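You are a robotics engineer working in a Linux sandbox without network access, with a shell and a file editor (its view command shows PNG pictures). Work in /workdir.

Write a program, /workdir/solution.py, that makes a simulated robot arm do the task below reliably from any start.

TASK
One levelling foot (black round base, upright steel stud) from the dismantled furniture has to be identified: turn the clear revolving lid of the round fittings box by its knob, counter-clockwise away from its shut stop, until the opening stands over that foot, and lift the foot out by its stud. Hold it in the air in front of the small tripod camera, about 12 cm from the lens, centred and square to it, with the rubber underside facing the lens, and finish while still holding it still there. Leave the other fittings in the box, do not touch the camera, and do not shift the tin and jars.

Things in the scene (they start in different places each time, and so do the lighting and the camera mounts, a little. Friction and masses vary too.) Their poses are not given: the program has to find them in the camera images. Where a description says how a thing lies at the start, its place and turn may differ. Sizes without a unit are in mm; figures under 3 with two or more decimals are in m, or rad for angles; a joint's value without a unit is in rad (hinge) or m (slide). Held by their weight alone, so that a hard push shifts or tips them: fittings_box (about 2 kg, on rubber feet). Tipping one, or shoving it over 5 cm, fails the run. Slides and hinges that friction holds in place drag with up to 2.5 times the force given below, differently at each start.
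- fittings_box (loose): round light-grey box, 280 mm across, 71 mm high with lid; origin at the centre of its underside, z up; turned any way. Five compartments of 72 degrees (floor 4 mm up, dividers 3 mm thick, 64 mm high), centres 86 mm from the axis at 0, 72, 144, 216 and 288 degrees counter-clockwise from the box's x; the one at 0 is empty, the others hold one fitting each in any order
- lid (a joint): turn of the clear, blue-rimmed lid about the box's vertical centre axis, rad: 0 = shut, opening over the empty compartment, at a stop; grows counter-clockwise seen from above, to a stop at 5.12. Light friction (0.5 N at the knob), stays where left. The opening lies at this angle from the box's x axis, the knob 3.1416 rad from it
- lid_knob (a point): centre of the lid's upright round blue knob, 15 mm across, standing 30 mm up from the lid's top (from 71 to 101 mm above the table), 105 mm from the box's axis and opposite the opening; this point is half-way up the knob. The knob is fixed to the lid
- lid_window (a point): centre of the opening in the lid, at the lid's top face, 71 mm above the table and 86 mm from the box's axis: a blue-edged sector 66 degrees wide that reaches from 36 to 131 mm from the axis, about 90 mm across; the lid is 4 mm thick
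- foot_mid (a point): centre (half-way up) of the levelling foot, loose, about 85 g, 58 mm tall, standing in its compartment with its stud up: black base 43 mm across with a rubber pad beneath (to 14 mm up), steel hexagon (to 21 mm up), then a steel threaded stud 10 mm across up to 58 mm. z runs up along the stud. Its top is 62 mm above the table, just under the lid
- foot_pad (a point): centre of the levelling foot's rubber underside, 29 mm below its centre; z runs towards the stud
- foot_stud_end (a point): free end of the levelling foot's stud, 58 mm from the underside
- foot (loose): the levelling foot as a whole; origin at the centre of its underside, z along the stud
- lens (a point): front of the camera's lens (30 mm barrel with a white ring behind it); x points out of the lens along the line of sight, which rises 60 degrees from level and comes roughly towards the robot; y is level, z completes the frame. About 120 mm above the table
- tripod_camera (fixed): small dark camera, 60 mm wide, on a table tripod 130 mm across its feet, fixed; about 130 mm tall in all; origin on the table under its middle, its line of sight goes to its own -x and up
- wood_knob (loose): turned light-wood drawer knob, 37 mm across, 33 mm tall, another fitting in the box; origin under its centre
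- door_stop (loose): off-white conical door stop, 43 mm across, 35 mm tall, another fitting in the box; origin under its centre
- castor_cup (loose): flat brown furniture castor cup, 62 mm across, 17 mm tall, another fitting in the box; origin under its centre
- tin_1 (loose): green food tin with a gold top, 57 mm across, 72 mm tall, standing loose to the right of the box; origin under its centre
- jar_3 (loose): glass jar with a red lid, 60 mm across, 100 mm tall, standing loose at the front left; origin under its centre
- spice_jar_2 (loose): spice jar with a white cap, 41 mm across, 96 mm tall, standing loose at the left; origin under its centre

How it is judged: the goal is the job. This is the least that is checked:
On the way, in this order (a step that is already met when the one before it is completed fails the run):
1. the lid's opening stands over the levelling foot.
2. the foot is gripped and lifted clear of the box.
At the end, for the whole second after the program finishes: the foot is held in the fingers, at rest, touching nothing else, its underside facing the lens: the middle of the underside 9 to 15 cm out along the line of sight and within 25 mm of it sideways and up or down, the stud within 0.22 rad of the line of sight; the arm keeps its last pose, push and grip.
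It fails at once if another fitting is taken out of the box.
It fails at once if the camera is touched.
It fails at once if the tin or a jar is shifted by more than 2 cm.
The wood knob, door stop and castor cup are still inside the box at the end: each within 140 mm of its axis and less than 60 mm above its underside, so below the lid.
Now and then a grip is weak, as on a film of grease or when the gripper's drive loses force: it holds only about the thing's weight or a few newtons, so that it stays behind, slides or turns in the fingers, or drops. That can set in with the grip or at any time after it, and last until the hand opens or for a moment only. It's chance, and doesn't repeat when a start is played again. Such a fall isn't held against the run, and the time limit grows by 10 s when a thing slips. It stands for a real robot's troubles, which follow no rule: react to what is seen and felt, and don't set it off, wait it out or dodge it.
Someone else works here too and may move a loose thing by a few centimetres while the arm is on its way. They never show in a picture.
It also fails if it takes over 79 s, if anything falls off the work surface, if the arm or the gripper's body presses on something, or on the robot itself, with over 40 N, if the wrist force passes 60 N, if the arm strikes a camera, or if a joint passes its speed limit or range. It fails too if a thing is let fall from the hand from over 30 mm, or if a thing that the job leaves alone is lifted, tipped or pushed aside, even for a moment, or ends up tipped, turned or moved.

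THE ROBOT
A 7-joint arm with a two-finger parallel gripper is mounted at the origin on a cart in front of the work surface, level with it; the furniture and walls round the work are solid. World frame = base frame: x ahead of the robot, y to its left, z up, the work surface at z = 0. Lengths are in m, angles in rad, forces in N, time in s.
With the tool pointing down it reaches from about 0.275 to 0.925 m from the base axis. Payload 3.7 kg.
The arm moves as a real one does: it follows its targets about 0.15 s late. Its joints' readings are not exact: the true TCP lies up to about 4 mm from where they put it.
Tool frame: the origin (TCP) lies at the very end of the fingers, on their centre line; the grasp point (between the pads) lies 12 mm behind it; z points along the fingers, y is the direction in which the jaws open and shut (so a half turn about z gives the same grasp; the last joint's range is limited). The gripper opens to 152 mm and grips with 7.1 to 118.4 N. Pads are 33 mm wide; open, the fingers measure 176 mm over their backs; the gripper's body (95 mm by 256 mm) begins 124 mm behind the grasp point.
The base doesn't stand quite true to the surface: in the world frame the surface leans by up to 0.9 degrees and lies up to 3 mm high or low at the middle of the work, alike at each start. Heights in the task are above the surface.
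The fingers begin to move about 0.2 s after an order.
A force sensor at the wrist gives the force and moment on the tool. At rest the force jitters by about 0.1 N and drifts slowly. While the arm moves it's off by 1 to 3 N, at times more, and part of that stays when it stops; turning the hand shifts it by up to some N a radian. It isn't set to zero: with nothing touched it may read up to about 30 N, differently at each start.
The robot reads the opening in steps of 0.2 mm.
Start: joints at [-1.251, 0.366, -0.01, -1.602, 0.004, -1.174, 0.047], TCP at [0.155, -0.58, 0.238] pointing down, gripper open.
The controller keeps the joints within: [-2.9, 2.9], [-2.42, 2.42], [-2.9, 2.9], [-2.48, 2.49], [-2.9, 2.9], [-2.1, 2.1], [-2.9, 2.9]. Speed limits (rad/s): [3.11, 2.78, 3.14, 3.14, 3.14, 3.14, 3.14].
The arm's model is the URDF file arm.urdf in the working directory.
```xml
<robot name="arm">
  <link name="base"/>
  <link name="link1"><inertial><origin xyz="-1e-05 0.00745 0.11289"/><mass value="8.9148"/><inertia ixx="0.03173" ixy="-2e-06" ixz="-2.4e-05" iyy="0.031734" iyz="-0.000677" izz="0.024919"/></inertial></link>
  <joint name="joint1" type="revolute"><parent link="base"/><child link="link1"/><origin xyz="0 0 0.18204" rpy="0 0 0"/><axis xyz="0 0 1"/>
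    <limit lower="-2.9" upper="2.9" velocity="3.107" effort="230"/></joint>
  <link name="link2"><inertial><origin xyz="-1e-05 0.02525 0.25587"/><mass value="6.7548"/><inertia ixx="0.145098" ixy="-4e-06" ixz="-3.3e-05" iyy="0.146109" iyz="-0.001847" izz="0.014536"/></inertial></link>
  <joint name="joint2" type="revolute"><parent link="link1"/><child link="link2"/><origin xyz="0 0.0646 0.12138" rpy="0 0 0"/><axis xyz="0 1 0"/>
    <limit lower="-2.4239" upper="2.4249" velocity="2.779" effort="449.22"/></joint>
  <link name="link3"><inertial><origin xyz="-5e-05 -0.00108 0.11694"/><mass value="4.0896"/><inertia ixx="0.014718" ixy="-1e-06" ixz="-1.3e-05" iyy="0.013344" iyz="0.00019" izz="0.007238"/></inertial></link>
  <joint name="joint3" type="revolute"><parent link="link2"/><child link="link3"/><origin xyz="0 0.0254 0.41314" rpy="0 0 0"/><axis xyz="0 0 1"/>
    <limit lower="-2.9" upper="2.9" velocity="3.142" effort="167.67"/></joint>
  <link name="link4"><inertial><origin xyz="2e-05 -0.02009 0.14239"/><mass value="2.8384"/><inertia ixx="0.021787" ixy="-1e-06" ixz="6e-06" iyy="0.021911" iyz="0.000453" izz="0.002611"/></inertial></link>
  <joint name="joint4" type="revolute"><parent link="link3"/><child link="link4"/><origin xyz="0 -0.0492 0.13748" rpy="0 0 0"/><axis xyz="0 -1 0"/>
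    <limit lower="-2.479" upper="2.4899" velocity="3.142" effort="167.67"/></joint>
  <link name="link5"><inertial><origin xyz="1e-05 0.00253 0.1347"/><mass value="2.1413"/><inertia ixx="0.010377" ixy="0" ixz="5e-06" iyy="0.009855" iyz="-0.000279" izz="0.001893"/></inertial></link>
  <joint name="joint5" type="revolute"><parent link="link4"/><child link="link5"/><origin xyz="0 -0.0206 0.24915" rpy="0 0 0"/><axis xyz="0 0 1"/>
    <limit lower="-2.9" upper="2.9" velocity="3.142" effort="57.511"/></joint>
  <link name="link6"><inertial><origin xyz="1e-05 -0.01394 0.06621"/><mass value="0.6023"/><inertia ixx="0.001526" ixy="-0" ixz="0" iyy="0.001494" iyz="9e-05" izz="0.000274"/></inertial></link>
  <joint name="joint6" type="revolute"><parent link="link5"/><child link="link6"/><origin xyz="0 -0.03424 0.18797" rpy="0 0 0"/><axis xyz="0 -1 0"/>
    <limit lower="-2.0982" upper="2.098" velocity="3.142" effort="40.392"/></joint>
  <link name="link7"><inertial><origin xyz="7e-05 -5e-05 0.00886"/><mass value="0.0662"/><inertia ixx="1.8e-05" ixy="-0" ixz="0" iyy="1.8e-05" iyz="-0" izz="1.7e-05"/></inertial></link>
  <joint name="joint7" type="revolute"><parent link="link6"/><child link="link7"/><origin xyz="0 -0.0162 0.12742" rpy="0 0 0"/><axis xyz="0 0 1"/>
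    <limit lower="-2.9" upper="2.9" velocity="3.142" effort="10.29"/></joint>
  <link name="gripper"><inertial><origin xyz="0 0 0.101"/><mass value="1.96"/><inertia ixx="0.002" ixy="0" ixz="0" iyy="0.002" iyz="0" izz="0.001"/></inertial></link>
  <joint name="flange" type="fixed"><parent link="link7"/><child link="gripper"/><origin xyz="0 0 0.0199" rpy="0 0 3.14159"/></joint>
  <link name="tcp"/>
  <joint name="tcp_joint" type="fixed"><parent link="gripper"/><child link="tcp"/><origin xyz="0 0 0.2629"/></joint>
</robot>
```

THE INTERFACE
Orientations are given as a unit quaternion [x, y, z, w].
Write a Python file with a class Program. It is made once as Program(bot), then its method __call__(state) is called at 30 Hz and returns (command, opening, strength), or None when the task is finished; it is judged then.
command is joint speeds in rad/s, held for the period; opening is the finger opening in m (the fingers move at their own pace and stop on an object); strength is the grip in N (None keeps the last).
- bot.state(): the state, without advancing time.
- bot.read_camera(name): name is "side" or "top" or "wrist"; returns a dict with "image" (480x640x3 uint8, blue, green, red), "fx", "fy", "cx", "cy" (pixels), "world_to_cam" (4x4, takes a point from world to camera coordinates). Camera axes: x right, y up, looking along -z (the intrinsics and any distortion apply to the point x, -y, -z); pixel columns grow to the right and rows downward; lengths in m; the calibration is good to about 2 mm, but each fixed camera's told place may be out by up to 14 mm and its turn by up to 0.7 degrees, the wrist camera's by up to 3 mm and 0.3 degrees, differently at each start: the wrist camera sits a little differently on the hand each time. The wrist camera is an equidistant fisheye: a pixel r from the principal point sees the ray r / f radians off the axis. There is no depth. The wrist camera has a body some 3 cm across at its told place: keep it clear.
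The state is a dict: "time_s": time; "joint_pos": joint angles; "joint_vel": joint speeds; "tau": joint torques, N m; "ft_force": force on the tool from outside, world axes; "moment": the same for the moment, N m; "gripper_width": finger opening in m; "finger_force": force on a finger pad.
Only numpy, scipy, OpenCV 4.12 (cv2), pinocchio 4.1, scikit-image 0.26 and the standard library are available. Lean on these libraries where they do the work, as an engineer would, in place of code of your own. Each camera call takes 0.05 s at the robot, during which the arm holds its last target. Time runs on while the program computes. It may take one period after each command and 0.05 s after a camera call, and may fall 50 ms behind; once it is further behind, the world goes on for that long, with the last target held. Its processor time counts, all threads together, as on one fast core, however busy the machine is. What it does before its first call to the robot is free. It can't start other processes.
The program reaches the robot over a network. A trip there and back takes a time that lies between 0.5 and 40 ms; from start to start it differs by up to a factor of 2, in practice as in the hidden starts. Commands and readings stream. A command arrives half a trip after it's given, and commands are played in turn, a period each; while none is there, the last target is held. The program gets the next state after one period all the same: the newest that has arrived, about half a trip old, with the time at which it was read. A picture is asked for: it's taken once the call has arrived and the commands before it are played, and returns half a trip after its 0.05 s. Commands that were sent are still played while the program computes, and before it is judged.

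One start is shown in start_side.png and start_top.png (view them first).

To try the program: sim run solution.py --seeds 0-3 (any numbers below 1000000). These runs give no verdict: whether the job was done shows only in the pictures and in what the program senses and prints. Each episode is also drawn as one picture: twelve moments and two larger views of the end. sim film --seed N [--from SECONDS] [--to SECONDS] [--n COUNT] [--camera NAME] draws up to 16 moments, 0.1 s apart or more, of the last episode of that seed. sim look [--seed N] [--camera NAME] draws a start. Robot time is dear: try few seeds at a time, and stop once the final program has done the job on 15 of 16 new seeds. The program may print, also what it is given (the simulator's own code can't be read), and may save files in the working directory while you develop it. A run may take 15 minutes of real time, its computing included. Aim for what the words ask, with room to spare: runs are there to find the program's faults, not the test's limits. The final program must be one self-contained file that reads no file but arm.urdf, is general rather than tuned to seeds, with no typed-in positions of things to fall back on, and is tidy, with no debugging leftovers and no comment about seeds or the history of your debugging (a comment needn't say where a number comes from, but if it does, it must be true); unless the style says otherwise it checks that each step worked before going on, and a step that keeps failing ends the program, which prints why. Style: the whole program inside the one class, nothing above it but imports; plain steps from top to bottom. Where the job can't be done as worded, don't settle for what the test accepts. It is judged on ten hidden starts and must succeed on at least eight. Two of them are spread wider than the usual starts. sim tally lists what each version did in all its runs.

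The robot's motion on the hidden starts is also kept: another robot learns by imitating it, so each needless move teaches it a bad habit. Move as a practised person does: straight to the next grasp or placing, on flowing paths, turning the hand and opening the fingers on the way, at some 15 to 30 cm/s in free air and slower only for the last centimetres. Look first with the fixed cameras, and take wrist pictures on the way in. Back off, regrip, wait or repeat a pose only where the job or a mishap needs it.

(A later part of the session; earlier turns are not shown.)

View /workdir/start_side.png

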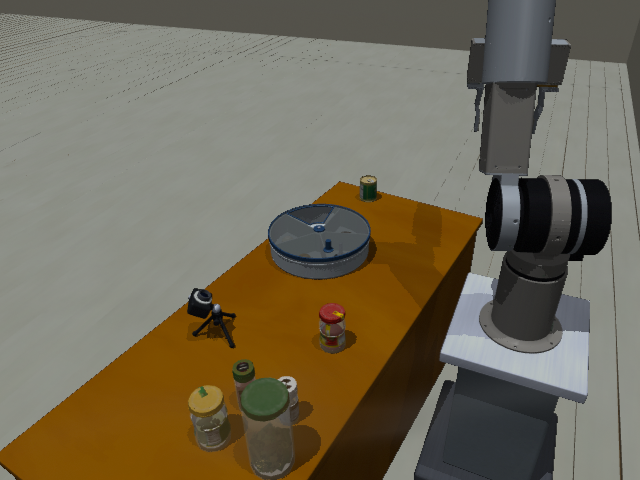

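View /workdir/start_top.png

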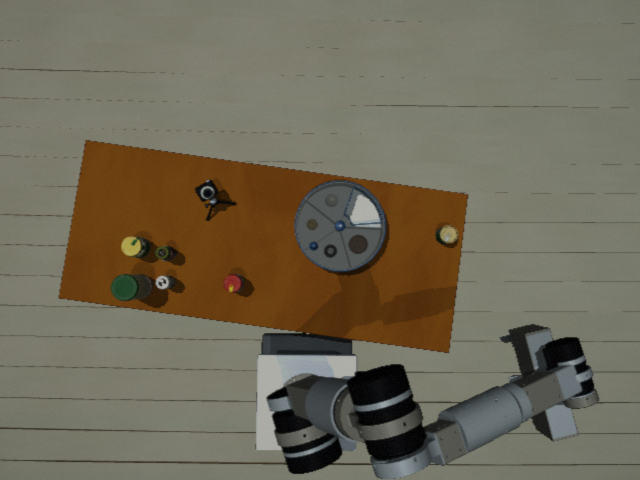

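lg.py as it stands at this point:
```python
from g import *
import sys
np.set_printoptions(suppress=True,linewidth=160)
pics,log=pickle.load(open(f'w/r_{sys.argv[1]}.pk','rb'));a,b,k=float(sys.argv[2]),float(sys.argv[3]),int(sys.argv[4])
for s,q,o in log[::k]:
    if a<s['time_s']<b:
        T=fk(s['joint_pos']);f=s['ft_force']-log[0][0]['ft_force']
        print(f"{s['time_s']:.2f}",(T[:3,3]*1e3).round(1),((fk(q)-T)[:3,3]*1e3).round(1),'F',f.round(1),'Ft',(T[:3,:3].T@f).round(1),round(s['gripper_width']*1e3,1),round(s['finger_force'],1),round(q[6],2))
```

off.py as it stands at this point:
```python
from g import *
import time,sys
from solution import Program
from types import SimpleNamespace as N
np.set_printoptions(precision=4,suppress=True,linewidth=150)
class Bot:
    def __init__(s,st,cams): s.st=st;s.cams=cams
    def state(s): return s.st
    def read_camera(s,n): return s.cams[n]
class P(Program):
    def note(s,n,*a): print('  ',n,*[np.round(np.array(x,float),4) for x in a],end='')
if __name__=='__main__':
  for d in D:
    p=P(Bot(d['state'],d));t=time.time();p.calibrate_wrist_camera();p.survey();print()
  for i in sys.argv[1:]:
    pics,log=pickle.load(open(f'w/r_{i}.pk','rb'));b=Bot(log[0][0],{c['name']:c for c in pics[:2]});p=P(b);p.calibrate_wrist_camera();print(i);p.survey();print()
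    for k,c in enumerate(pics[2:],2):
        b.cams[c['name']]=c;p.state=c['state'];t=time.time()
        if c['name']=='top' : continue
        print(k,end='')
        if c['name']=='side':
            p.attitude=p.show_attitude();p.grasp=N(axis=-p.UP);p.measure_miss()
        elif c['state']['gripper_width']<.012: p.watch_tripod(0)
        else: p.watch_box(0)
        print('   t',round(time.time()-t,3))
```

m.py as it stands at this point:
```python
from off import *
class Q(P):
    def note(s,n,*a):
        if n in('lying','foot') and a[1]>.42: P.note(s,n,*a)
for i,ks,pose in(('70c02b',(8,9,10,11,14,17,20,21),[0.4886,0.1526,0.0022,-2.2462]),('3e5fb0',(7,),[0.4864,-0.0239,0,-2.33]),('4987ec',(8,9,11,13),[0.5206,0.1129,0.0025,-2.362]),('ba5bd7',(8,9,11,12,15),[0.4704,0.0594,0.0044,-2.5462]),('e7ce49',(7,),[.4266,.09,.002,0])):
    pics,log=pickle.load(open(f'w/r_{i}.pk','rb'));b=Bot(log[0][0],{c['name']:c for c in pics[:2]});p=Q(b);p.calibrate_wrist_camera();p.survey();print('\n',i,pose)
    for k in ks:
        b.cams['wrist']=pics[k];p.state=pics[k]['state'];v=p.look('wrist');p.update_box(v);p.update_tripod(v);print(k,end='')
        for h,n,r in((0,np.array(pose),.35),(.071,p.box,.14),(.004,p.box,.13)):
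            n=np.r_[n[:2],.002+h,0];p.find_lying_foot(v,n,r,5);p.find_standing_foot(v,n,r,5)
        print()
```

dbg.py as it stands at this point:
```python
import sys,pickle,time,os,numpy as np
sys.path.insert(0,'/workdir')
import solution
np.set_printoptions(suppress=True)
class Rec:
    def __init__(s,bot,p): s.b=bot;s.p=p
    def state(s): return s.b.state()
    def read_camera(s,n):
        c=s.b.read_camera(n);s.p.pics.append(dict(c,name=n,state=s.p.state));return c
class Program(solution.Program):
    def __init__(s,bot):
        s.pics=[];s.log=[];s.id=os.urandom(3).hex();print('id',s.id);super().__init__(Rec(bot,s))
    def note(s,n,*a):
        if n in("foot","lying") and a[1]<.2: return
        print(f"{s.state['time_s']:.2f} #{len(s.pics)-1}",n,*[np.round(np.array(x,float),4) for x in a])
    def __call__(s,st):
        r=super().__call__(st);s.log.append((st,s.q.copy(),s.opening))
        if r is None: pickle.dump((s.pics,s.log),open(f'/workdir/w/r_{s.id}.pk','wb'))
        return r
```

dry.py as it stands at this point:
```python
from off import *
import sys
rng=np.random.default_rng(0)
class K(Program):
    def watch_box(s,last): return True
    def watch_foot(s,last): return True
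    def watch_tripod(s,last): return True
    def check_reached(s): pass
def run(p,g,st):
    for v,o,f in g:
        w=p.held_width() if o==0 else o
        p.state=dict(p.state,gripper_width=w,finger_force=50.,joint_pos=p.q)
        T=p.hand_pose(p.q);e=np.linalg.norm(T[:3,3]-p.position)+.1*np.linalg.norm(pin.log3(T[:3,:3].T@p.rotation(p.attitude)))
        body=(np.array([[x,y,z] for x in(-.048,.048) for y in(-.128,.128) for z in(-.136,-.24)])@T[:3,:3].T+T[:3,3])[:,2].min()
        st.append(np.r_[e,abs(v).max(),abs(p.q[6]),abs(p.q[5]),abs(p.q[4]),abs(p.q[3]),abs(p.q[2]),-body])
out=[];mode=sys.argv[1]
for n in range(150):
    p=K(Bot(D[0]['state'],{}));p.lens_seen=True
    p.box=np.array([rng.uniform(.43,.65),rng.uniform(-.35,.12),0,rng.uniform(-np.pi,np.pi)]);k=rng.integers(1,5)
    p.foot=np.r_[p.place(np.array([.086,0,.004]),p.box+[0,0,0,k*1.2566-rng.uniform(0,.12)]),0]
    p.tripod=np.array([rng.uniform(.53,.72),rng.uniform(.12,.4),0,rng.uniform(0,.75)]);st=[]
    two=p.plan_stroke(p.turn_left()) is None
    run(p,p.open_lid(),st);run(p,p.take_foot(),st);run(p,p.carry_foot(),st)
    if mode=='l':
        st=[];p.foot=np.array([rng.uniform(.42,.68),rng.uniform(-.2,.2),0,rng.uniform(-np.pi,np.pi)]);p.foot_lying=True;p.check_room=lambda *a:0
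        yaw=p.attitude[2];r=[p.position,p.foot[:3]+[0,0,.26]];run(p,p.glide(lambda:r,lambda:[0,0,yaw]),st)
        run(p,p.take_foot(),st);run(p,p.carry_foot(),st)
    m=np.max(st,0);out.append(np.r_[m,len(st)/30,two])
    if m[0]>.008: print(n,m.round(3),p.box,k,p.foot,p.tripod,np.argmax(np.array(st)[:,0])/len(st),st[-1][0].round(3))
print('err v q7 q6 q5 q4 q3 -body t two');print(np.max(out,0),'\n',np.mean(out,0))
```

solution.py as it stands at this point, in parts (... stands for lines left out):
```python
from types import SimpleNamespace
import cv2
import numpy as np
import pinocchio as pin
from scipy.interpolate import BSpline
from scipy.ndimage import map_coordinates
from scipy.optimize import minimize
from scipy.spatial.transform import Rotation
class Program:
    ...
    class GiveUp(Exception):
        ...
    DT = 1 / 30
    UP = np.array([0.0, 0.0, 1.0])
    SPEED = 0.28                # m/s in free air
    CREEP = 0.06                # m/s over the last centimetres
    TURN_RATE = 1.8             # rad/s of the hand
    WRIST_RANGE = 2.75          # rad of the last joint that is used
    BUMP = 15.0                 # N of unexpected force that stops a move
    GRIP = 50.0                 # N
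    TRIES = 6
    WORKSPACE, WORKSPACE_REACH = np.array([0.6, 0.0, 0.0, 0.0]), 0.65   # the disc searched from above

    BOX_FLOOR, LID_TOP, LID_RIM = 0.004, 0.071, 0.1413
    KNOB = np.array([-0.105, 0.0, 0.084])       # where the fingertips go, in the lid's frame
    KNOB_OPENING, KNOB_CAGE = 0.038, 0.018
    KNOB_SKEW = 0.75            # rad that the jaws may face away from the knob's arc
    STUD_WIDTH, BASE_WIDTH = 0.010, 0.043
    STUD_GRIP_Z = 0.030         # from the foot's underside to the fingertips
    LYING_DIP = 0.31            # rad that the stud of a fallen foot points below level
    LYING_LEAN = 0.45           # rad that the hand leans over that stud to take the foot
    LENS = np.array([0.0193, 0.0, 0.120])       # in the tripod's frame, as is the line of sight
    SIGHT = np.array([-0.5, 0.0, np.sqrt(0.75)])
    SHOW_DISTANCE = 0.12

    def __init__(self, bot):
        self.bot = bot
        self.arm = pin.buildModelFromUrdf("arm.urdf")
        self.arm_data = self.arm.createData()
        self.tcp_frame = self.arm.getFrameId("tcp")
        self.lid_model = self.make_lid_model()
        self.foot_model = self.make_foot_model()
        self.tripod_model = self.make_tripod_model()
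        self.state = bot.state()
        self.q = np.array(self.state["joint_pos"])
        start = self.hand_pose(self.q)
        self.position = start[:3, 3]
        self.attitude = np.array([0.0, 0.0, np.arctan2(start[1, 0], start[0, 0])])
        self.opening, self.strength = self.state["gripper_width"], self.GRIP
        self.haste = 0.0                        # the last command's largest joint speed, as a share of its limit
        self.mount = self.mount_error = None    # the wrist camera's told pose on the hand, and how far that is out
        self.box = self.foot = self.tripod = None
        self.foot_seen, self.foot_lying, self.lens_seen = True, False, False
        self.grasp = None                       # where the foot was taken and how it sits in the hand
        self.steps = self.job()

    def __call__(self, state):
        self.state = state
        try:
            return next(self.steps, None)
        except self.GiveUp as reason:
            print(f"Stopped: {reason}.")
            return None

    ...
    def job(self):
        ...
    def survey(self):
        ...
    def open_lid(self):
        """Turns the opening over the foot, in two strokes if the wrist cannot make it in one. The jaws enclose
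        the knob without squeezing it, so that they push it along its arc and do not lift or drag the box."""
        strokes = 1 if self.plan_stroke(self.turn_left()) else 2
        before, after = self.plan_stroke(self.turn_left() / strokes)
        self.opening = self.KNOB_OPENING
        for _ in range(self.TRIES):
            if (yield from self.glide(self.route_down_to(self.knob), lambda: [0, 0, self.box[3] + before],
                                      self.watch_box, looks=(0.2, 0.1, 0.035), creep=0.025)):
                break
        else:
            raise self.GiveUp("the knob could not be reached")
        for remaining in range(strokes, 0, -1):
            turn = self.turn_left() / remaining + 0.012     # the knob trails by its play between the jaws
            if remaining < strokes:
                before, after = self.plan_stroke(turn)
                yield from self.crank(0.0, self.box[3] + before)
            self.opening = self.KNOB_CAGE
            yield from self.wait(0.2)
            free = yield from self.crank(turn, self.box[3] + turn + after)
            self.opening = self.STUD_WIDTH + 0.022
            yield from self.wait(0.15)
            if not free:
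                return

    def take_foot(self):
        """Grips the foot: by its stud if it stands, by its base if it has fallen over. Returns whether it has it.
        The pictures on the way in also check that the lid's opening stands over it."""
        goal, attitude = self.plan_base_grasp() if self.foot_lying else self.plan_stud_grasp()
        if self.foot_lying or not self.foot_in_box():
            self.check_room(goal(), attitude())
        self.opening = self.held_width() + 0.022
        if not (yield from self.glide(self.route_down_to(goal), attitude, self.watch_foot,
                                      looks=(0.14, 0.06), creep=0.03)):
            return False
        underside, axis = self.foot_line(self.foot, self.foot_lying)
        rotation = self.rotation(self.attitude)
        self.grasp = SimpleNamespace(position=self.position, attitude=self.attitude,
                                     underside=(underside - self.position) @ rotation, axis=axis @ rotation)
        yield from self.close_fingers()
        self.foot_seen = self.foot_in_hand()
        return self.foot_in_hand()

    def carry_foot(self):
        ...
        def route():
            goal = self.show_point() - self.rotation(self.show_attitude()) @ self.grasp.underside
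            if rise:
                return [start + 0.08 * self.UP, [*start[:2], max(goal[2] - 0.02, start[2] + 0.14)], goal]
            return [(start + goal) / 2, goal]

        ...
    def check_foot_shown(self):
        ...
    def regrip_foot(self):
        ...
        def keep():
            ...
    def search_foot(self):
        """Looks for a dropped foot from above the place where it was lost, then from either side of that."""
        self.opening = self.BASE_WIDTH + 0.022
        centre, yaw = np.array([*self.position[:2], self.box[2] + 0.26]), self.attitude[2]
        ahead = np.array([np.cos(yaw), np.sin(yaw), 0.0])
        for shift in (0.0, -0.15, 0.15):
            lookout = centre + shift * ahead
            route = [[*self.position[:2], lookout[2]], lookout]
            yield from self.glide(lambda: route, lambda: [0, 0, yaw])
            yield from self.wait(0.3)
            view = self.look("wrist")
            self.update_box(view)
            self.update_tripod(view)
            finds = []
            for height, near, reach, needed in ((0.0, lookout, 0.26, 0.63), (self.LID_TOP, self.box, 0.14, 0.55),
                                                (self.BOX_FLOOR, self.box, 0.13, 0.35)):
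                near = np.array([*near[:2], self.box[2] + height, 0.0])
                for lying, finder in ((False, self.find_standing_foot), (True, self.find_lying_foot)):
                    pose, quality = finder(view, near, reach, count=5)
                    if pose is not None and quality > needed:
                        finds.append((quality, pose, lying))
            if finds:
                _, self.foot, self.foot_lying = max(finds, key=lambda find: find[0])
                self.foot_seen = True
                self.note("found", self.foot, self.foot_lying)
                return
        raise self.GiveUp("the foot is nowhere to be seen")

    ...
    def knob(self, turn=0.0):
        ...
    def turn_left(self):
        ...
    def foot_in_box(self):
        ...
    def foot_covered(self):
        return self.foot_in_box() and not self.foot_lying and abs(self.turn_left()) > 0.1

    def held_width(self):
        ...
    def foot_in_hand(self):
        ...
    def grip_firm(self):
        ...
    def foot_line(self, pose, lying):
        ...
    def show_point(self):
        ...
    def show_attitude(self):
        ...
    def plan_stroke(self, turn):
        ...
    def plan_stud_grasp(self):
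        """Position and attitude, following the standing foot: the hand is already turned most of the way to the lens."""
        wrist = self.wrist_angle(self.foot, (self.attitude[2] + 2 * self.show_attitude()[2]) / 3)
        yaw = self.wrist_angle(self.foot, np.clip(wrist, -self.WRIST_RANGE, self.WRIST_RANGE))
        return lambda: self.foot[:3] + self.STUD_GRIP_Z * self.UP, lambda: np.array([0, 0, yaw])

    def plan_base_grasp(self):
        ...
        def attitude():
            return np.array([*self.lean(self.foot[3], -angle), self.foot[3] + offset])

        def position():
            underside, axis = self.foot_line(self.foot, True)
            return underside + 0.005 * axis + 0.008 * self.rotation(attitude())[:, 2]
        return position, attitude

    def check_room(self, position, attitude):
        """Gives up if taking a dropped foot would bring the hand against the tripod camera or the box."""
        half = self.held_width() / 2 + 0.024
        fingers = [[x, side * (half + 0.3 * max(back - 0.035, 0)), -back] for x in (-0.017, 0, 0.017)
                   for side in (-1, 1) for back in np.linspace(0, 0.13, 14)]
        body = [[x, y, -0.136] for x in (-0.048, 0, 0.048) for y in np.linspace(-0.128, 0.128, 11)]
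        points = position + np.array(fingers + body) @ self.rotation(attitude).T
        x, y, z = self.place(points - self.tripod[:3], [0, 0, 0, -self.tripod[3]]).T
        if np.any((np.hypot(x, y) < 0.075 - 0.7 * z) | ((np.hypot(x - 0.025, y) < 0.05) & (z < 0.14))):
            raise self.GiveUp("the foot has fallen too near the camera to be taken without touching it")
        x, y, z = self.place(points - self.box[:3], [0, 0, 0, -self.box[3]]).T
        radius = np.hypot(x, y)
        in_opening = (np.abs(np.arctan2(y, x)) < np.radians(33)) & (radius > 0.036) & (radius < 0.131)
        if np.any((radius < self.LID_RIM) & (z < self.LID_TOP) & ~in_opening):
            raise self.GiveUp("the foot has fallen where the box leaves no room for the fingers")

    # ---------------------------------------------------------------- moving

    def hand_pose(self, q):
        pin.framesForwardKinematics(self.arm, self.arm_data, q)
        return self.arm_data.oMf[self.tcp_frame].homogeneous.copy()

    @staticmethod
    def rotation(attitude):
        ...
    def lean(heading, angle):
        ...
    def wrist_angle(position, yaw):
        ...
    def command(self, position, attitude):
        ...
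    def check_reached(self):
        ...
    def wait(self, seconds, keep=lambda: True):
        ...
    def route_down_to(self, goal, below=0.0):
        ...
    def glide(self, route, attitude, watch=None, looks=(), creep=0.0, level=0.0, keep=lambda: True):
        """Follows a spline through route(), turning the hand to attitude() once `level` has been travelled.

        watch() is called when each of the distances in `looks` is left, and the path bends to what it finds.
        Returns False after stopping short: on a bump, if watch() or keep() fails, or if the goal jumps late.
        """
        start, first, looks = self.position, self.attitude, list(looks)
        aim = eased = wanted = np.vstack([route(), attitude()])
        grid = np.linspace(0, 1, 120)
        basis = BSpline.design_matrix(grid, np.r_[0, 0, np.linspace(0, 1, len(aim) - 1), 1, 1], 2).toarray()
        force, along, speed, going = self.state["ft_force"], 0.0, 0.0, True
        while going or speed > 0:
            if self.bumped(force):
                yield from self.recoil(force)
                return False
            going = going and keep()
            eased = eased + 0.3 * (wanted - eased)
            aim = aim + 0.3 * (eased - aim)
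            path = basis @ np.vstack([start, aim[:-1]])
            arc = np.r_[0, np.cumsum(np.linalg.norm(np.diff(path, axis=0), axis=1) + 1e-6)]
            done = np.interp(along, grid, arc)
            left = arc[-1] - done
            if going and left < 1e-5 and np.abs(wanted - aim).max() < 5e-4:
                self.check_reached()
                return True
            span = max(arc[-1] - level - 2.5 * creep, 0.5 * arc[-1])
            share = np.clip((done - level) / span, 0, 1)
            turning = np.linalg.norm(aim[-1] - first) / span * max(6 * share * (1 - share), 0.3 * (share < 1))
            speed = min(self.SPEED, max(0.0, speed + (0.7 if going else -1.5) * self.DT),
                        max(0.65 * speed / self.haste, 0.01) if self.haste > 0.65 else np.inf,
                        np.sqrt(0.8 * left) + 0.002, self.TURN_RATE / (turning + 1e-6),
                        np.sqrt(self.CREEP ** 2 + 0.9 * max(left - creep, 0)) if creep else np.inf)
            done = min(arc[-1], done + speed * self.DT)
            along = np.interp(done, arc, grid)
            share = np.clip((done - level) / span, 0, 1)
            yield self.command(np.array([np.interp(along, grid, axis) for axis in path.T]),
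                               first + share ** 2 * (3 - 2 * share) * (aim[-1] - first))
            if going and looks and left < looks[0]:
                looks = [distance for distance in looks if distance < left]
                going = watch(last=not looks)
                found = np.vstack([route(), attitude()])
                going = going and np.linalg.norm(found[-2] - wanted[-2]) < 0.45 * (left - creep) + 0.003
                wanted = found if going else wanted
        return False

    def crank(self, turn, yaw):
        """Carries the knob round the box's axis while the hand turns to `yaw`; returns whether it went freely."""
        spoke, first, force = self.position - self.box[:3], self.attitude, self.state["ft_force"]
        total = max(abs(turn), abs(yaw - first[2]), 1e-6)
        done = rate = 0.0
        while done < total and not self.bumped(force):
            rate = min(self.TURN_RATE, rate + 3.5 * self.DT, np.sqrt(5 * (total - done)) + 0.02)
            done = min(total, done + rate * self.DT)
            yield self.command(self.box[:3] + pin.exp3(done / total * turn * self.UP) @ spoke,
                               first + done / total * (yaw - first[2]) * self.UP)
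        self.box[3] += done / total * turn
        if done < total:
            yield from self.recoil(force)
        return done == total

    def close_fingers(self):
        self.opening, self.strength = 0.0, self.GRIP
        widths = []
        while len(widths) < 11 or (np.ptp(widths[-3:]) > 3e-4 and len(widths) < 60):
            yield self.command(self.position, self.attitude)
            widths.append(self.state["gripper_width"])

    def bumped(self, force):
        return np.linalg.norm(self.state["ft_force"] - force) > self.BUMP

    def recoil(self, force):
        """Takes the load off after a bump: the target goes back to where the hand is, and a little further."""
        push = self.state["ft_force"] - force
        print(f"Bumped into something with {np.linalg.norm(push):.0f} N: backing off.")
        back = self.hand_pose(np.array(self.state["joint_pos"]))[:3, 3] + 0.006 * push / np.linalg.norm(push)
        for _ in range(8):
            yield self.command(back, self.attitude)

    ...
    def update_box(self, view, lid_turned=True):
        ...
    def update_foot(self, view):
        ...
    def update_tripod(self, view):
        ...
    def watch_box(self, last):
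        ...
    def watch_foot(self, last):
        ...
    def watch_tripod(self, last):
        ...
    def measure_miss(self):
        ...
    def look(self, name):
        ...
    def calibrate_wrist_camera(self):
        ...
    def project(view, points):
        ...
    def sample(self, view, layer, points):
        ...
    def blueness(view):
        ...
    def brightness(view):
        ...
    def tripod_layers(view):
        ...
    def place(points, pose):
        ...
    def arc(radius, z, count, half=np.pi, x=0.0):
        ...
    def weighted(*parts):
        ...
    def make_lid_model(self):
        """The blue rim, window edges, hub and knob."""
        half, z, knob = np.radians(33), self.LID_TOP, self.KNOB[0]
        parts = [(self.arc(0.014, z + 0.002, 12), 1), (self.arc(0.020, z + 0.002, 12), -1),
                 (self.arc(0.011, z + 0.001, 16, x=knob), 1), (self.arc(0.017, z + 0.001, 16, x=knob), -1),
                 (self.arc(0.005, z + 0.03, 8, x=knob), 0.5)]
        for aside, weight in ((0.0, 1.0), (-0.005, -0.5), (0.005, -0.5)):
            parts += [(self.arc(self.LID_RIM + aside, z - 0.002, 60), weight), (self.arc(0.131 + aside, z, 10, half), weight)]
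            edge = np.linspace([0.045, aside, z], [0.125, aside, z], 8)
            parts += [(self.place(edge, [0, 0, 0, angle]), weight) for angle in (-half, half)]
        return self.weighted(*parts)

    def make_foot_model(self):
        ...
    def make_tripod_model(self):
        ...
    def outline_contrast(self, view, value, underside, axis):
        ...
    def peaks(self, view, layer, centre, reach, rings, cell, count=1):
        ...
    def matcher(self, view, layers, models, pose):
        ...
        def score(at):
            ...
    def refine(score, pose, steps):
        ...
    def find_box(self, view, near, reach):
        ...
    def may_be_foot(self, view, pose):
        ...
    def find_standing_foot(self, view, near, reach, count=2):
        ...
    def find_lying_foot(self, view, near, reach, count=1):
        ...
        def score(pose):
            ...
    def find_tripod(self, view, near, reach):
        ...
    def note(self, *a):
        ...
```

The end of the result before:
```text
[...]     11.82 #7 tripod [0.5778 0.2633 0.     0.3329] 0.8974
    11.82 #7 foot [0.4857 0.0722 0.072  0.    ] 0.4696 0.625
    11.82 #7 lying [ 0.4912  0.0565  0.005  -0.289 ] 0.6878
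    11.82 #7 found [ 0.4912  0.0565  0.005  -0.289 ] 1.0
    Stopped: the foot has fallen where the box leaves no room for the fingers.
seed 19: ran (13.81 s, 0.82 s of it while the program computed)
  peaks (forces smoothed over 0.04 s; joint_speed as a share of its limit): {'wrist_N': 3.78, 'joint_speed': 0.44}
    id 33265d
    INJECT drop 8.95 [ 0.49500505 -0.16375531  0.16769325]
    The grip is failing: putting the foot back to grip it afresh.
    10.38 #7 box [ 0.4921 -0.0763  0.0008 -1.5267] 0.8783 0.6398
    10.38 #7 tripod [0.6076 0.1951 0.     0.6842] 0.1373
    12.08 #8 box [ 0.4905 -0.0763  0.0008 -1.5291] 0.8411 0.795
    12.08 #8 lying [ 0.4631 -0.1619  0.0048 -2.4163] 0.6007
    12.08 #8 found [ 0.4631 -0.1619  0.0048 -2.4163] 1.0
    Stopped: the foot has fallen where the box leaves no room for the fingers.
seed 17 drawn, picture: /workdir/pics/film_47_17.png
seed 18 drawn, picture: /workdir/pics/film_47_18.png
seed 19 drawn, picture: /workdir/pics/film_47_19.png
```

```bash
cd /workdir; python3 lg.py 0104aa 13.9 15.9 2; cat > m.py <<'E'
from off import *
I=[]
for i,k,pose in(('da5188',8,[0.4576,-0.1825,0.0079,-1.9832]),('7b3eaf',7,[0.4912,0.0565,0.005,-0.289]),('33265d',8,[0.4631,-0.1619,0.0048,-2.4163])):
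    pics,log=pickle.load(open(f'w/r_{i}.pk','rb'));b=Bot(log[0][0],{c['name']:c for c in pics[:2]});p=P(b);p.calibrate_wrist_camera()
    b.cams['wrist']=pics[k];p.state=pics[k]['state'];v=p.look('wrist');o,a=p.foot_line(np.array(pose),True)
    u=p.project(v,np.array([o,o+.058*a]));c=u.mean(0).round().astype(int)
    im=cv2.resize(cv2.getRectSubPix(v.image,(141,141),tuple(map(float,c))),None,fx=4,fy=4,interpolation=cv2.INTER_CUBIC)
    for x in u: cv2.circle(im,tuple(((x-c+70.5)*4).astype(int)),3,(0,0,255),-1)
    I.append(im)
pics,log=pickle.load(open(f'w/r_16978.70.pk','rb'))
J=[cv2.resize(pics[11]['image'][150:291,150:291],None,fx=4,fy=4,interpolation=cv2.INTER_CUBIC)]
pics,log=pickle.load(open(f'w/r_0104aa.pk','rb'))
J+=[cv2.resize(pics[k]['image'][190:331,240:381],None,fx=4,fy=4,interpolation=cv2.INTER_CUBIC) for k in(10,12)]
cv2.imwrite('pics/a.png',np.vstack([np.hstack(I),np.hstack(J)]))
E
python3 m.py
```

View /workdir/pics/a.png

```text
13.97 [491.3 156.4  65.7] [ -2.8  -1.3 -21.2] F [-4.9 -4.9  0.1] Ft [-6.2 -0.7 -3.1] 65.1 0.0 -1.74
14.03 [491.7 156.6  58.7] [ -3.2  -1.5 -18.2] F [-4.5 -4.5 -1.3] Ft [-6.3 -0.6 -1.6] 65.1 0.0 -1.76
14.10 [491.6 156.8  52.3] [ -3.1  -1.7 -15.9] F [-4.3 -4.2 -0.6] Ft [-5.6 -0.7 -2.1] 65.1 0.0 -1.79
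14.17 [491.5 156.9  47.2] [ -3.1  -1.8 -14.7] F [-4.  -4.1 -1.1] Ft [-5.6 -0.5 -1.5] 65.1 0.0 -1.82
14.23 [491.7 156.9  42.9] [ -3.2  -1.8 -14.4] F [-4.1 -4.7 -1.9] Ft [-6.4 -0.2 -1. ] 65.1 0.0 -1.84
14.30 [491.9 156.9  38.9] [ -3.5  -1.8 -14.4] F [-3.7 -4.3 -1.2] Ft [-5.6 -0.1 -1.4] 65.1 0.0 -1.87
14.37 [492.1 157.   35. ] [ -3.6  -1.9 -14.5] F [-4.  -4.9 -1.3] Ft [-6.3 -0.  -1.6] 65.1 0.0 -1.9
14.43 [492.2 157.1  31. ] [ -3.7  -2.  -14.2] F [-4.  -4.5 -2.3] Ft [-6.4 -0.2 -0.5] 65.1 0.0 -1.93
14.50 [492.2 157.1  27. ] [ -3.8  -2.  -11.6] F [-3.4 -4.2 -0.9] Ft [-5.3  0.1 -1.5] 65.1 0.0 -1.94
14.57 [492.1 157.2  23.2] [-3.7 -2.1 -7.8] F [-3.5 -5.3 -1.6] Ft [-6.4  0.6 -1.3] 65.1 0.0 -1.95
14.63 [491.8 157.2  20.3] [-3.4 -2.1 -4.9] F [-3.6 -5.9 -2.2] Ft [-7.1  1.  -1. ] 65.1 0.0 -1.95
14.70 [491.3 158.   18.7] [-2.8 -2.9 -3.3] F [-3.8 -4.6 -2.2] Ft [-6.3  0.  -0.7] 65.1 0.0 -1.95
14.77 [490.9 158.5  18. ] [-2.5 -3.4 -2.6] F [-3.8 -3.4 -1.4] Ft [-5.1 -0.8 -1. ] 62.5 0.0 -1.96
14.83 [491.2 156.9  17.5] [-2.8 -1.8 -2.1] F [-4.3 -3.9 -2.2] Ft [-6.1 -0.8 -0.6] 50.9 0.0 -1.96
14.90 [491.5 154.2  17.1] [-3.   0.9 -1.6] F [-4.1 -4.5  2. ] Ft [-4.6 -0.2 -4.5] 41.5 50.0 -1.96
14.97 [491.5 152.7  16.7] [-3.   2.5 -0.5] F [-1.9 -3.3 10.5] Ft [  1.2   0.7 -11. ] 41.5 50.0 -1.96
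15.03 [490.9 152.3  16.6] [-2.4  2.8  3.5] F [-0.9 -3.4 13.2] Ft [  2.9   1.6 -13.2] 41.5 50.0 -1.93
15.10 [489.8 152.2  16.6] [-1.4  2.9 10.5] F [-0.5 -4.  13.3] Ft [  2.8   2.3 -13.4] 41.5 50.0 -1.89
15.17 [487.2 152.5  16.5] [ 1.2  2.6 20.7] F [-1.3 -3.1 13.3] Ft [  2.9   1.  -13.4] 41.5 50.0 -1.83
15.23 [483.1 152.1  17.8] [ 3.7  2.3 13.9] F [-3.9 -4.5 -4.8] Ft [-7.4  0.1  1.8] 41.5 50.0 -1.87
15.30 [481.2 152.   23.4] [  1.1  -0.4 -11.5] F [-5.7 -4.3 -1.2] Ft [-6.8 -1.5 -1.8] 41.5 50.0 -2.02
15.37 [483.7 152.   26.9] [ -1.3  -0.4 -15. ] F [-4.4 -5.6 -0.2] Ft [-6.5  0.2 -2.9] 41.5 50.0 -2.02
15.43 [487.  152.3  24.2] [ -4.7  -0.7 -12.3] F [-1.9 -4.9 -1.2] Ft [-5.   1.7 -1.1] 41.5 50.0 -2.03
15.50 [485.6 151.9  18.4] [-3.2 -0.3 -5.7] F [-3.6 -5.2 -2.6] Ft [-6.9  0.6 -0.4] 41.5 50.0 -2.02
15.57 [485.1 152.2  15.8] [-0.8 -0.8  6.6] F [-14.3 -11.6  61.9] Ft [ 10.9  -3.4 -63.6] 41.5 50.0 -1.95
15.63 [484.9 152.   15.8] [-0.6 -0.7  6.7] F [ 5.4 -4.3 35. ] Ft [ 15.6   6.8 -31.4] 41.5 50.0 -1.95
15.70 [482.4 151.   16.3] [1.9 0.4 6.2] F [-2.6 -3.6  7.4] Ft [-0.8  0.3 -8.6] 41.5 50.0 -1.95
15.77 [480.6 149.5  16.9] [3.7 1.8 5.6] F [-3.2 -4.8  0.2] Ft [-5.1  0.6 -2.6] 41.5 50.0 -1.95
15.83 [479.5 148.9  17.1] [4.8 2.5 7.7] F [-3.4 -4.7 -1.7] Ft [-5.9  0.5 -0.9] 41.5 50.0 -1.93
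```

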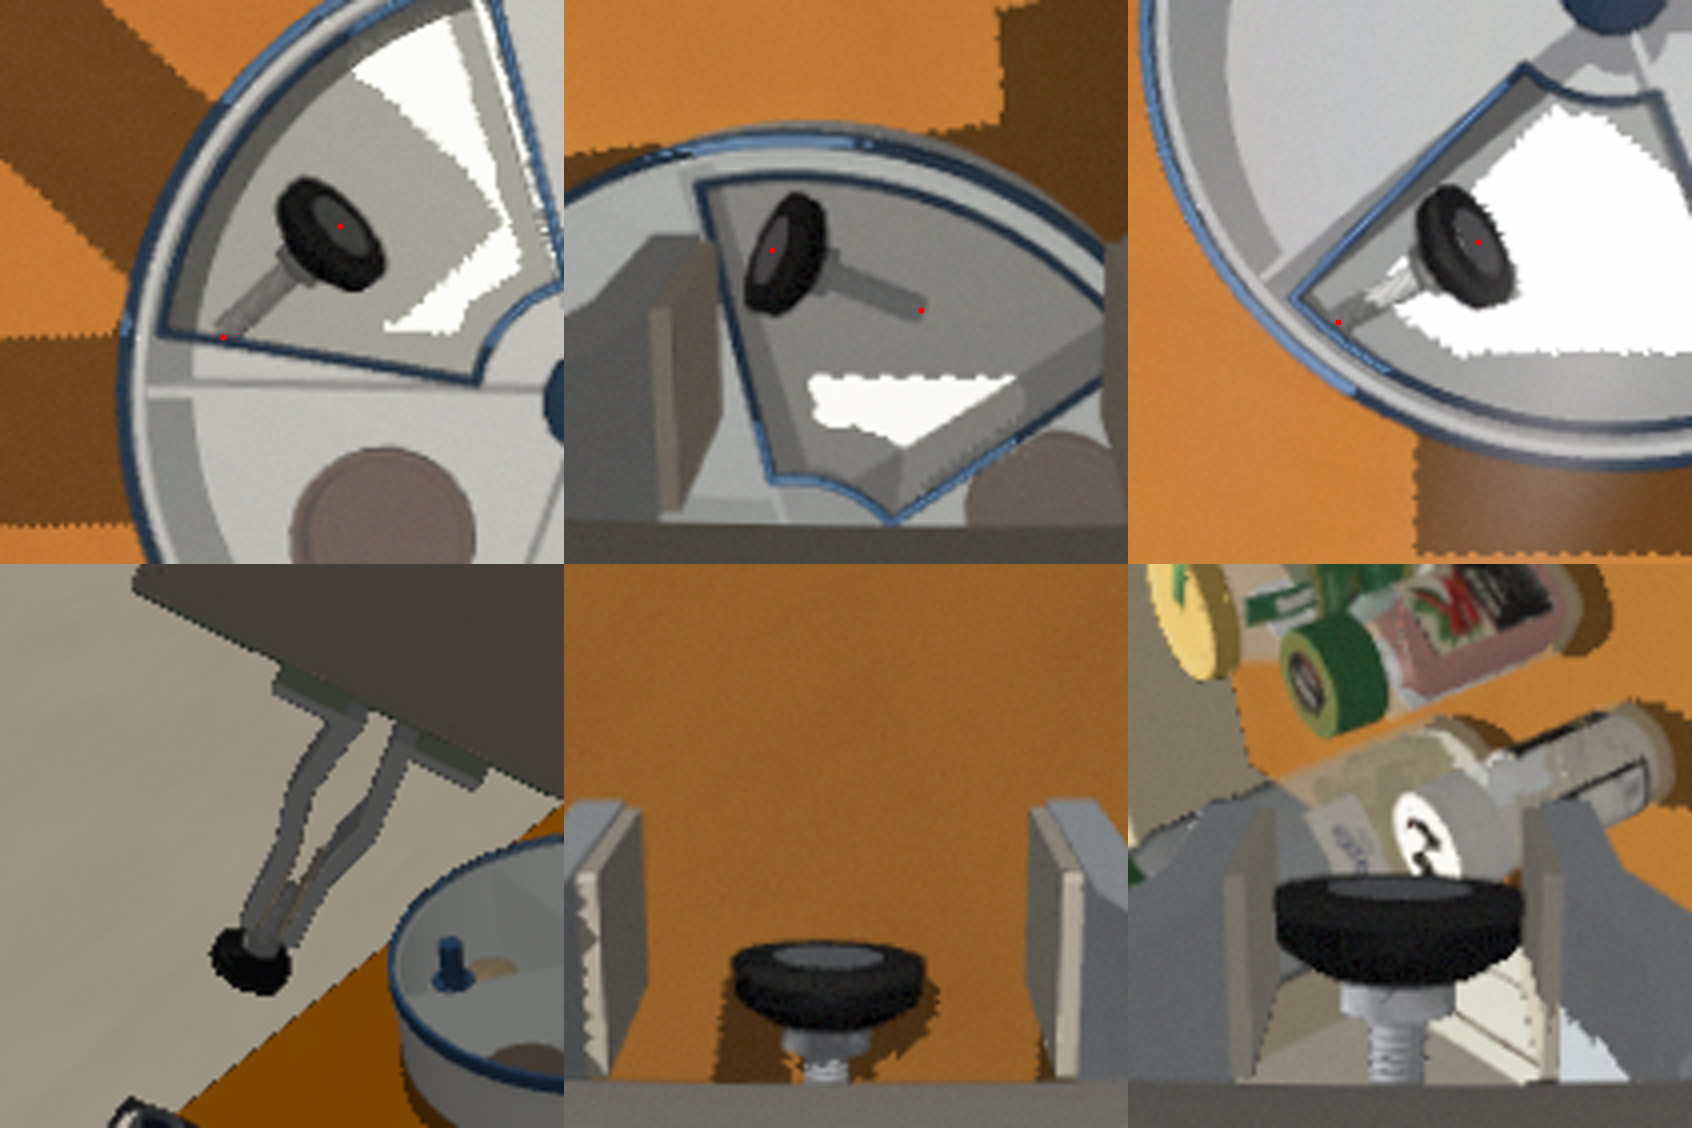

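```bash
cd /workdir; python3 - <<'E'
s=open('solution.py').read()
def R(a,b,n=1):
    global s
    assert s.count(a)==n,(a,s.count(a))
    s=s.replace(a,b)
a=s.index("    def check_room");b=s.index("    # ---------------------------------------------------------------- moving")
s=s[:a]+'''    def room(self, position, attitude):
        """The least distance from the open hand in this pose to the tripod, the box and the knob."""
        half = self.held_width() / 2 + self.PLAY / 2 + 0.013
        fingers = [[x, side * (half + 0.3 * max(back - 0.035, 0)), -back] for x in (-0.0165, 0, 0.0165)
                   for side in (-1, 1) for back in np.linspace(0, 0.13, 14)]
        body = [[x, y, -0.136] for x in (-0.048, 0, 0.048) for y in np.linspace(-0.128, 0.128, 11)]
        points = position + np.array(fingers + body) @ self.rotation(attitude).T
        x, y, z = self.place(points - self.tripod[:3], [0, 0, 0, -self.tripod[3]]).T
        legs, head = np.hypot(x, y) - 0.075 + 0.7 * z, np.maximum(np.hypot(x - 0.025, y) - 0.05, z - 0.14)
        x, y, z = self.place(points - self.box[:3], [0, 0, 0, -self.box[3]]).T
        radius, knob = np.hypot(x, y), np.maximum(np.hypot(x - self.KNOB[0], y) - 0.014, z - 0.103)
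        opening = np.min([x * np.sin(self.WINDOW) - np.abs(y) * np.cos(self.WINDOW), radius - 0.036, 0.131 - radius], axis=0)
        return np.min([legs, head, knob, np.max([opening, radius - self.LID_RIM, z - self.LID_TOP], axis=0)])

'''+s[b:]
R('''        if self.foot_lying or not self.foot_in_box():
            self.check_room(goal(), attitude())
        self.opening = self.held_width() + 0.022
        if not (yield from self.glide(self.route_down_to(goal), attitude, self.watch_foot,
                                      looks=(0.14, 0.06), creep=0.03)):
            return False
''','''        has_room = lambda: self.room(goal(), attitude()) > 0
        if not has_room():
            raise self.GiveUp("the foot is where the box or the camera leaves no room for the fingers")
        self.opening = self.held_width() + self.PLAY
        if not (yield from self.glide(self.route_down_to(goal), attitude, lambda last: self.watch_foot(last) and has_room(),
                                      looks=(0.14, 0.06), creep=0.03)):
            return False
        if self.foot_lying:
            yield from self.wait(0.25)
''')
R('''        """Position and attitude, following the standing foot: the hand is already turned most of the way to the lens."""
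        wrist = self.wrist_angle(self.foot, (self.attitude[2] + 2 * self.show_attitude()[2]) / 3)
        yaw = self.wrist_angle(self.foot, np.clip(wrist, -self.WRIST_RANGE, self.WRIST_RANGE))
        return lambda: self.foot[:3] + self.STUD_GRIP_Z * self.UP, lambda: np.array([0, 0, yaw])
''','''        """Position and attitude, following the standing foot. The hand is already turned most of the way to
        how it will show the foot, unless another turn leaves the fingers more room."""
        position = lambda: self.foot[:3] + self.STUD_GRIP_Z * self.UP
        wrist = self.wrist_angle(self.foot, (self.attitude[2] + 2 * self.show_attitude()[2]) / 3)
        wrists = np.clip(wrist + np.array(sorted(np.linspace(-1.6, 1.6, 17), key=abs)), -self.WRIST_RANGE, self.WRIST_RANGE)
        attitude = max((yaw * self.UP for yaw in self.wrist_angle(self.foot, wrists)),
                       key=lambda attitude: min(self.room(position(), attitude), 0.007))
        return position, lambda: attitude
''')
R("self.STUD_WIDTH + 0.022","self.STUD_WIDTH + self.PLAY");R("self.BASE_WIDTH + 0.022","self.BASE_WIDTH + self.PLAY")
R("    STUD_GRIP_Z = ","    PLAY = 0.022                # how much wider than the foot the fingers open\n    STUD_GRIP_Z = ")
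R("    KNOB = np","    WINDOW = np.radians(33)     # half the angle of the lid's opening\n    KNOB = np")
R("half, z, knob = np.radians(33),","half, z, knob = self.WINDOW,")
R("return self.foot_in_box() and not self.foot_lying and abs(self.turn_left()) > 0.1","return self.grasp is None and abs(self.turn_left()) > 0.1")
R("return [start + 0.08 * self.UP, [*start[:2], max(goal[2] - 0.02, start[2] + 0.14)], goal]","return [start + 0.05 * self.UP, start + (0.135 if self.foot_in_box() else 0.22) * self.UP, goal]")
# bump against the free-air force
R("force, along, speed, going = self.state[\"ft_force\"], 0.0, 0.0, True","along, speed, going = 0.0, 0.0, True")
R("spoke, first, force = self.position - self.box[:3], self.attitude, self.state[\"ft_force\"]","spoke, first = self.position - self.box[:3], self.attitude")
s=s.replace("self.bumped(force)","self.bumped()").replace("self.recoil(force)","self.recoil()")
R('''    def bumped(self, force):
        return np.linalg.norm(self.state["ft_force"] - force) > self.BUMP

    def recoil(self, force):''','''    def bumped(self):
        return np.linalg.norm(self.state["ft_force"] - self.free_force) > self.BUMP

    def recoil(self):''')
R('push = self.state["ft_force"] - force','push = self.state["ft_force"] - self.free_force')
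R('''        self.state = state
        try:''','''        self.state = state
        if self.position[2] > 0.14 and not self.bumped():
            self.free_force += 0.05 * (state["ft_force"] - self.free_force)
        try:''')
R("        self.haste = 0.0 ","        self.free_force = np.array(self.state[\"ft_force\"])      # what the sensor reads with nothing touched\n        self.haste = 0.0 ")
open('solution.py','w').write(s)
E
sed -i 's/p.check_room=lambda \*a:0/p.room=lambda *a:1/' dry.py; python3 dry.py n;  sim run dbg.py --seeds 20-31 > o.txt; cat o.txt >> runs.txt; grep -v "#[0-9]* \(box\|foot\|tripod\)\|drawn" o.txt
```

```text
seed 20: ran (13.31 s, 0.1 s of it while the program computed)
  peaks (forces smoothed over 0.04 s; joint_speed as a share of its limit): {'wrist_N': 3.91, 'joint_speed': 0.57}
  printed:
    id 4661b7
    7.25 #5 left -0.028
    7.64 #6 left -0.0254
    11.86 #9 miss [-0.0015 -0.0001 -0.001 ] 0.45 0.6898 [0.014  0.0026 0.006 ]
    Done: the foot is held still in front of the lens.
seed 21: ran (13.72 s, 0.08 s of it while the program computed)
  peaks (forces smoothed over 0.04 s; joint_speed as a share of its limit): {'wrist_N': 7.65, 'joint_speed': 0.63}
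  printed:
    id 25c01a
    8.18 #5 left 0.0014
    8.56 #6 left 0.0051
    12.28 #9 miss [-0.0029 -0.001  -0.0004] 0.5608 0.8033 [-0.0119  0.0018 -0.0105]
    Done: the foot is held still in front of the lens.
seed 22: ran (11.02 s, 0.08 s of it while the program computed)
  peaks (forces smoothed over 0.04 s; joint_speed as a share of its limit): {'wrist_N': 3.58, 'joint_speed': 0.36}
  printed:
    id d362fb
    5.71 #5 left -0.014
    6.06 #6 left -0.0106
    9.57 #9 miss [-0.0008 -0.0013  0.0013] 0.3618 0.4727 [-0.002   0.0003 -0.0017]
    Done: the foot is held still in front of the lens.
seed 23: ran (13.38 s, 0.07 s of it while the program computed)
  peaks (forces smoothed over 0.04 s; joint_speed as a share of its limit): {'wrist_N': 6.55, 'joint_speed': 0.64}
  printed:
    id 611dd8
    8.07 #5 left -0.0055
    8.42 #6 left -0.0027
    11.93 #9 miss [ 0.001  -0.0011  0.0023] 0.3771 0.7188 [ 0.0009  0.0037 -0.0048]
    Done: the foot is held still in front of the lens.
seed 24: ran (12.07 s, 0.09 s of it while the program computed)
  peaks (forces smoothed over 0.04 s; joint_speed as a share of its limit): {'wrist_N': 3.74, 'joint_speed': 0.51}
  printed:
    id 474ff4
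    6.38 #5 left -0.0
    6.77 #6 left 0.0025
    10.62 #9 miss [-0.0017 -0.0005 -0.0005] 0.3887 0.656 [ 0.006  -0.002   0.0068]
    Done: the foot is held still in front of the lens.
seed 25: ran (11.52 s, 0.07 s of it while the program computed)
  peaks (forces smoothed over 0.04 s; joint_speed as a share of its limit): {'wrist_N': 7.35, 'joint_speed': 0.46}
  printed:
    id 6f4702
    5.90 #5 left 0.013
    6.25 #6 left 0.0084
    10.07 #9 miss [-0.0028 -0.0029  0.0021] 0.3582 0.5943 [ 0.0014  0.0027 -0.0027]
    Done: the foot is held still in front of the lens.
seed 26: ran (17.15 s, 0.11 s of it while the program computed)
  peaks (forces smoothed over 0.04 s; joint_speed as a share of its limit): {'wrist_N': 6.93, 'joint_speed': 0.59}
  printed:
    id f07cec
    10.57 #5 left -0.0146
    10.95 #6 left -0.0189
    15.70 #9 miss [-0.0024 -0.0033  0.003 ] 0.5925 0.7289 [ 0.0017  0.0034 -0.0036]
    Done: the foot is held still in front of the lens.
seed 27: ran (13.66 s, 0.08 s of it while the program computed)
  peaks (forces smoothed over 0.04 s; joint_speed as a share of its limit): {'wrist_N': 4.04, 'joint_speed': 0.55}
  printed:
    id 998436
    7.63 #5 left -0.0132
    8.03 #6 left -0.0092
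    12.21 #9 miss [-0.0029 -0.0023  0.0014] 0.538 0.7128 [-0.0076  0.0016 -0.0071]
    Done: the foot is held still in front of the lens.
seed 28: ran (13.17 s, 0.07 s of it while the program computed)
  peaks (forces smoothed over 0.04 s; joint_speed as a share of its limit): {'wrist_N': 4.09, 'joint_speed': 0.52}
  printed:
    id 364403
    7.16 #5 left -0.0244
    7.54 #6 left -0.0158
    11.72 #9 miss [-0.0031 -0.0028  0.002 ] 0.5085 0.786 [ 0.0015  0.0065 -0.0082]
    Done: the foot is held still in front of the lens.
seed 29: ran (12.31 s, 0.07 s of it while the program computed)
  peaks (forces smoothed over 0.04 s; joint_speed as a share of its limit): {'wrist_N': 7.77, 'joint_speed': 0.5}
  printed:
    id f6f51c
    6.46 #5 left 0.0181
    6.81 #6 left 0.018
    10.86 #9 miss [-0.0014 -0.0028  0.0029] 0.3312 0.509 [-0.0025  0.0084 -0.0132]
    Done: the foot is held still in front of the lens.
seed 30: ran (11.95 s, 0.07 s of it while the program computed)
  peaks (forces smoothed over 0.04 s; joint_speed as a share of its limit): {'wrist_N': 3.8, 'joint_speed': 0.45}
  printed:
    id a49c8f
    6.43 #5 left -0.0019
    6.82 #6 left -0.0044
    10.50 #9 miss [0.0036 0.001  0.0012] 0.4241 0.6652 [0.0108 0.0015 0.0054]
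    Done: the foot is held still in front of the lens.
seed 31: ran (11.42 s, 0.07 s of it while the program computed)
  peaks (forces smoothed over 0.04 s; joint_speed as a share of its limit): {'wrist_N': 5.91, 'joint_speed': 0.56}
  printed:
    id 7c95a3
    5.99 #5 left 0.0204
    6.35 #6 left 0.0157
    9.97 #9 miss [ 0.0005 -0.0009  0.0017] 0.4359 0.727 [-0.0056 -0.004   0.0021]
    Done: the foot is held still in front of the lens.
12 run
Traceback (most recent call last):
  File "/workdir/dry.py", line 23, in <module>
    run(p,p.open_lid(),st);run(p,p.take_foot(),st);run(p,p.carry_foot(),st)
                           ~~~^^^^^^^^^^^^^^^^^^^^
  File "/workdir/dry.py", line 10, in run
    for v,o,f in g:
                 ^
  File "/workdir/solution.py", line 148, in take_foot
    raise self.GiveUp("the foot is where the box or the camera leaves no room for the fingers")
solution.Program.GiveUp: the foot is where the box or the camera leaves no room for the fingers
```

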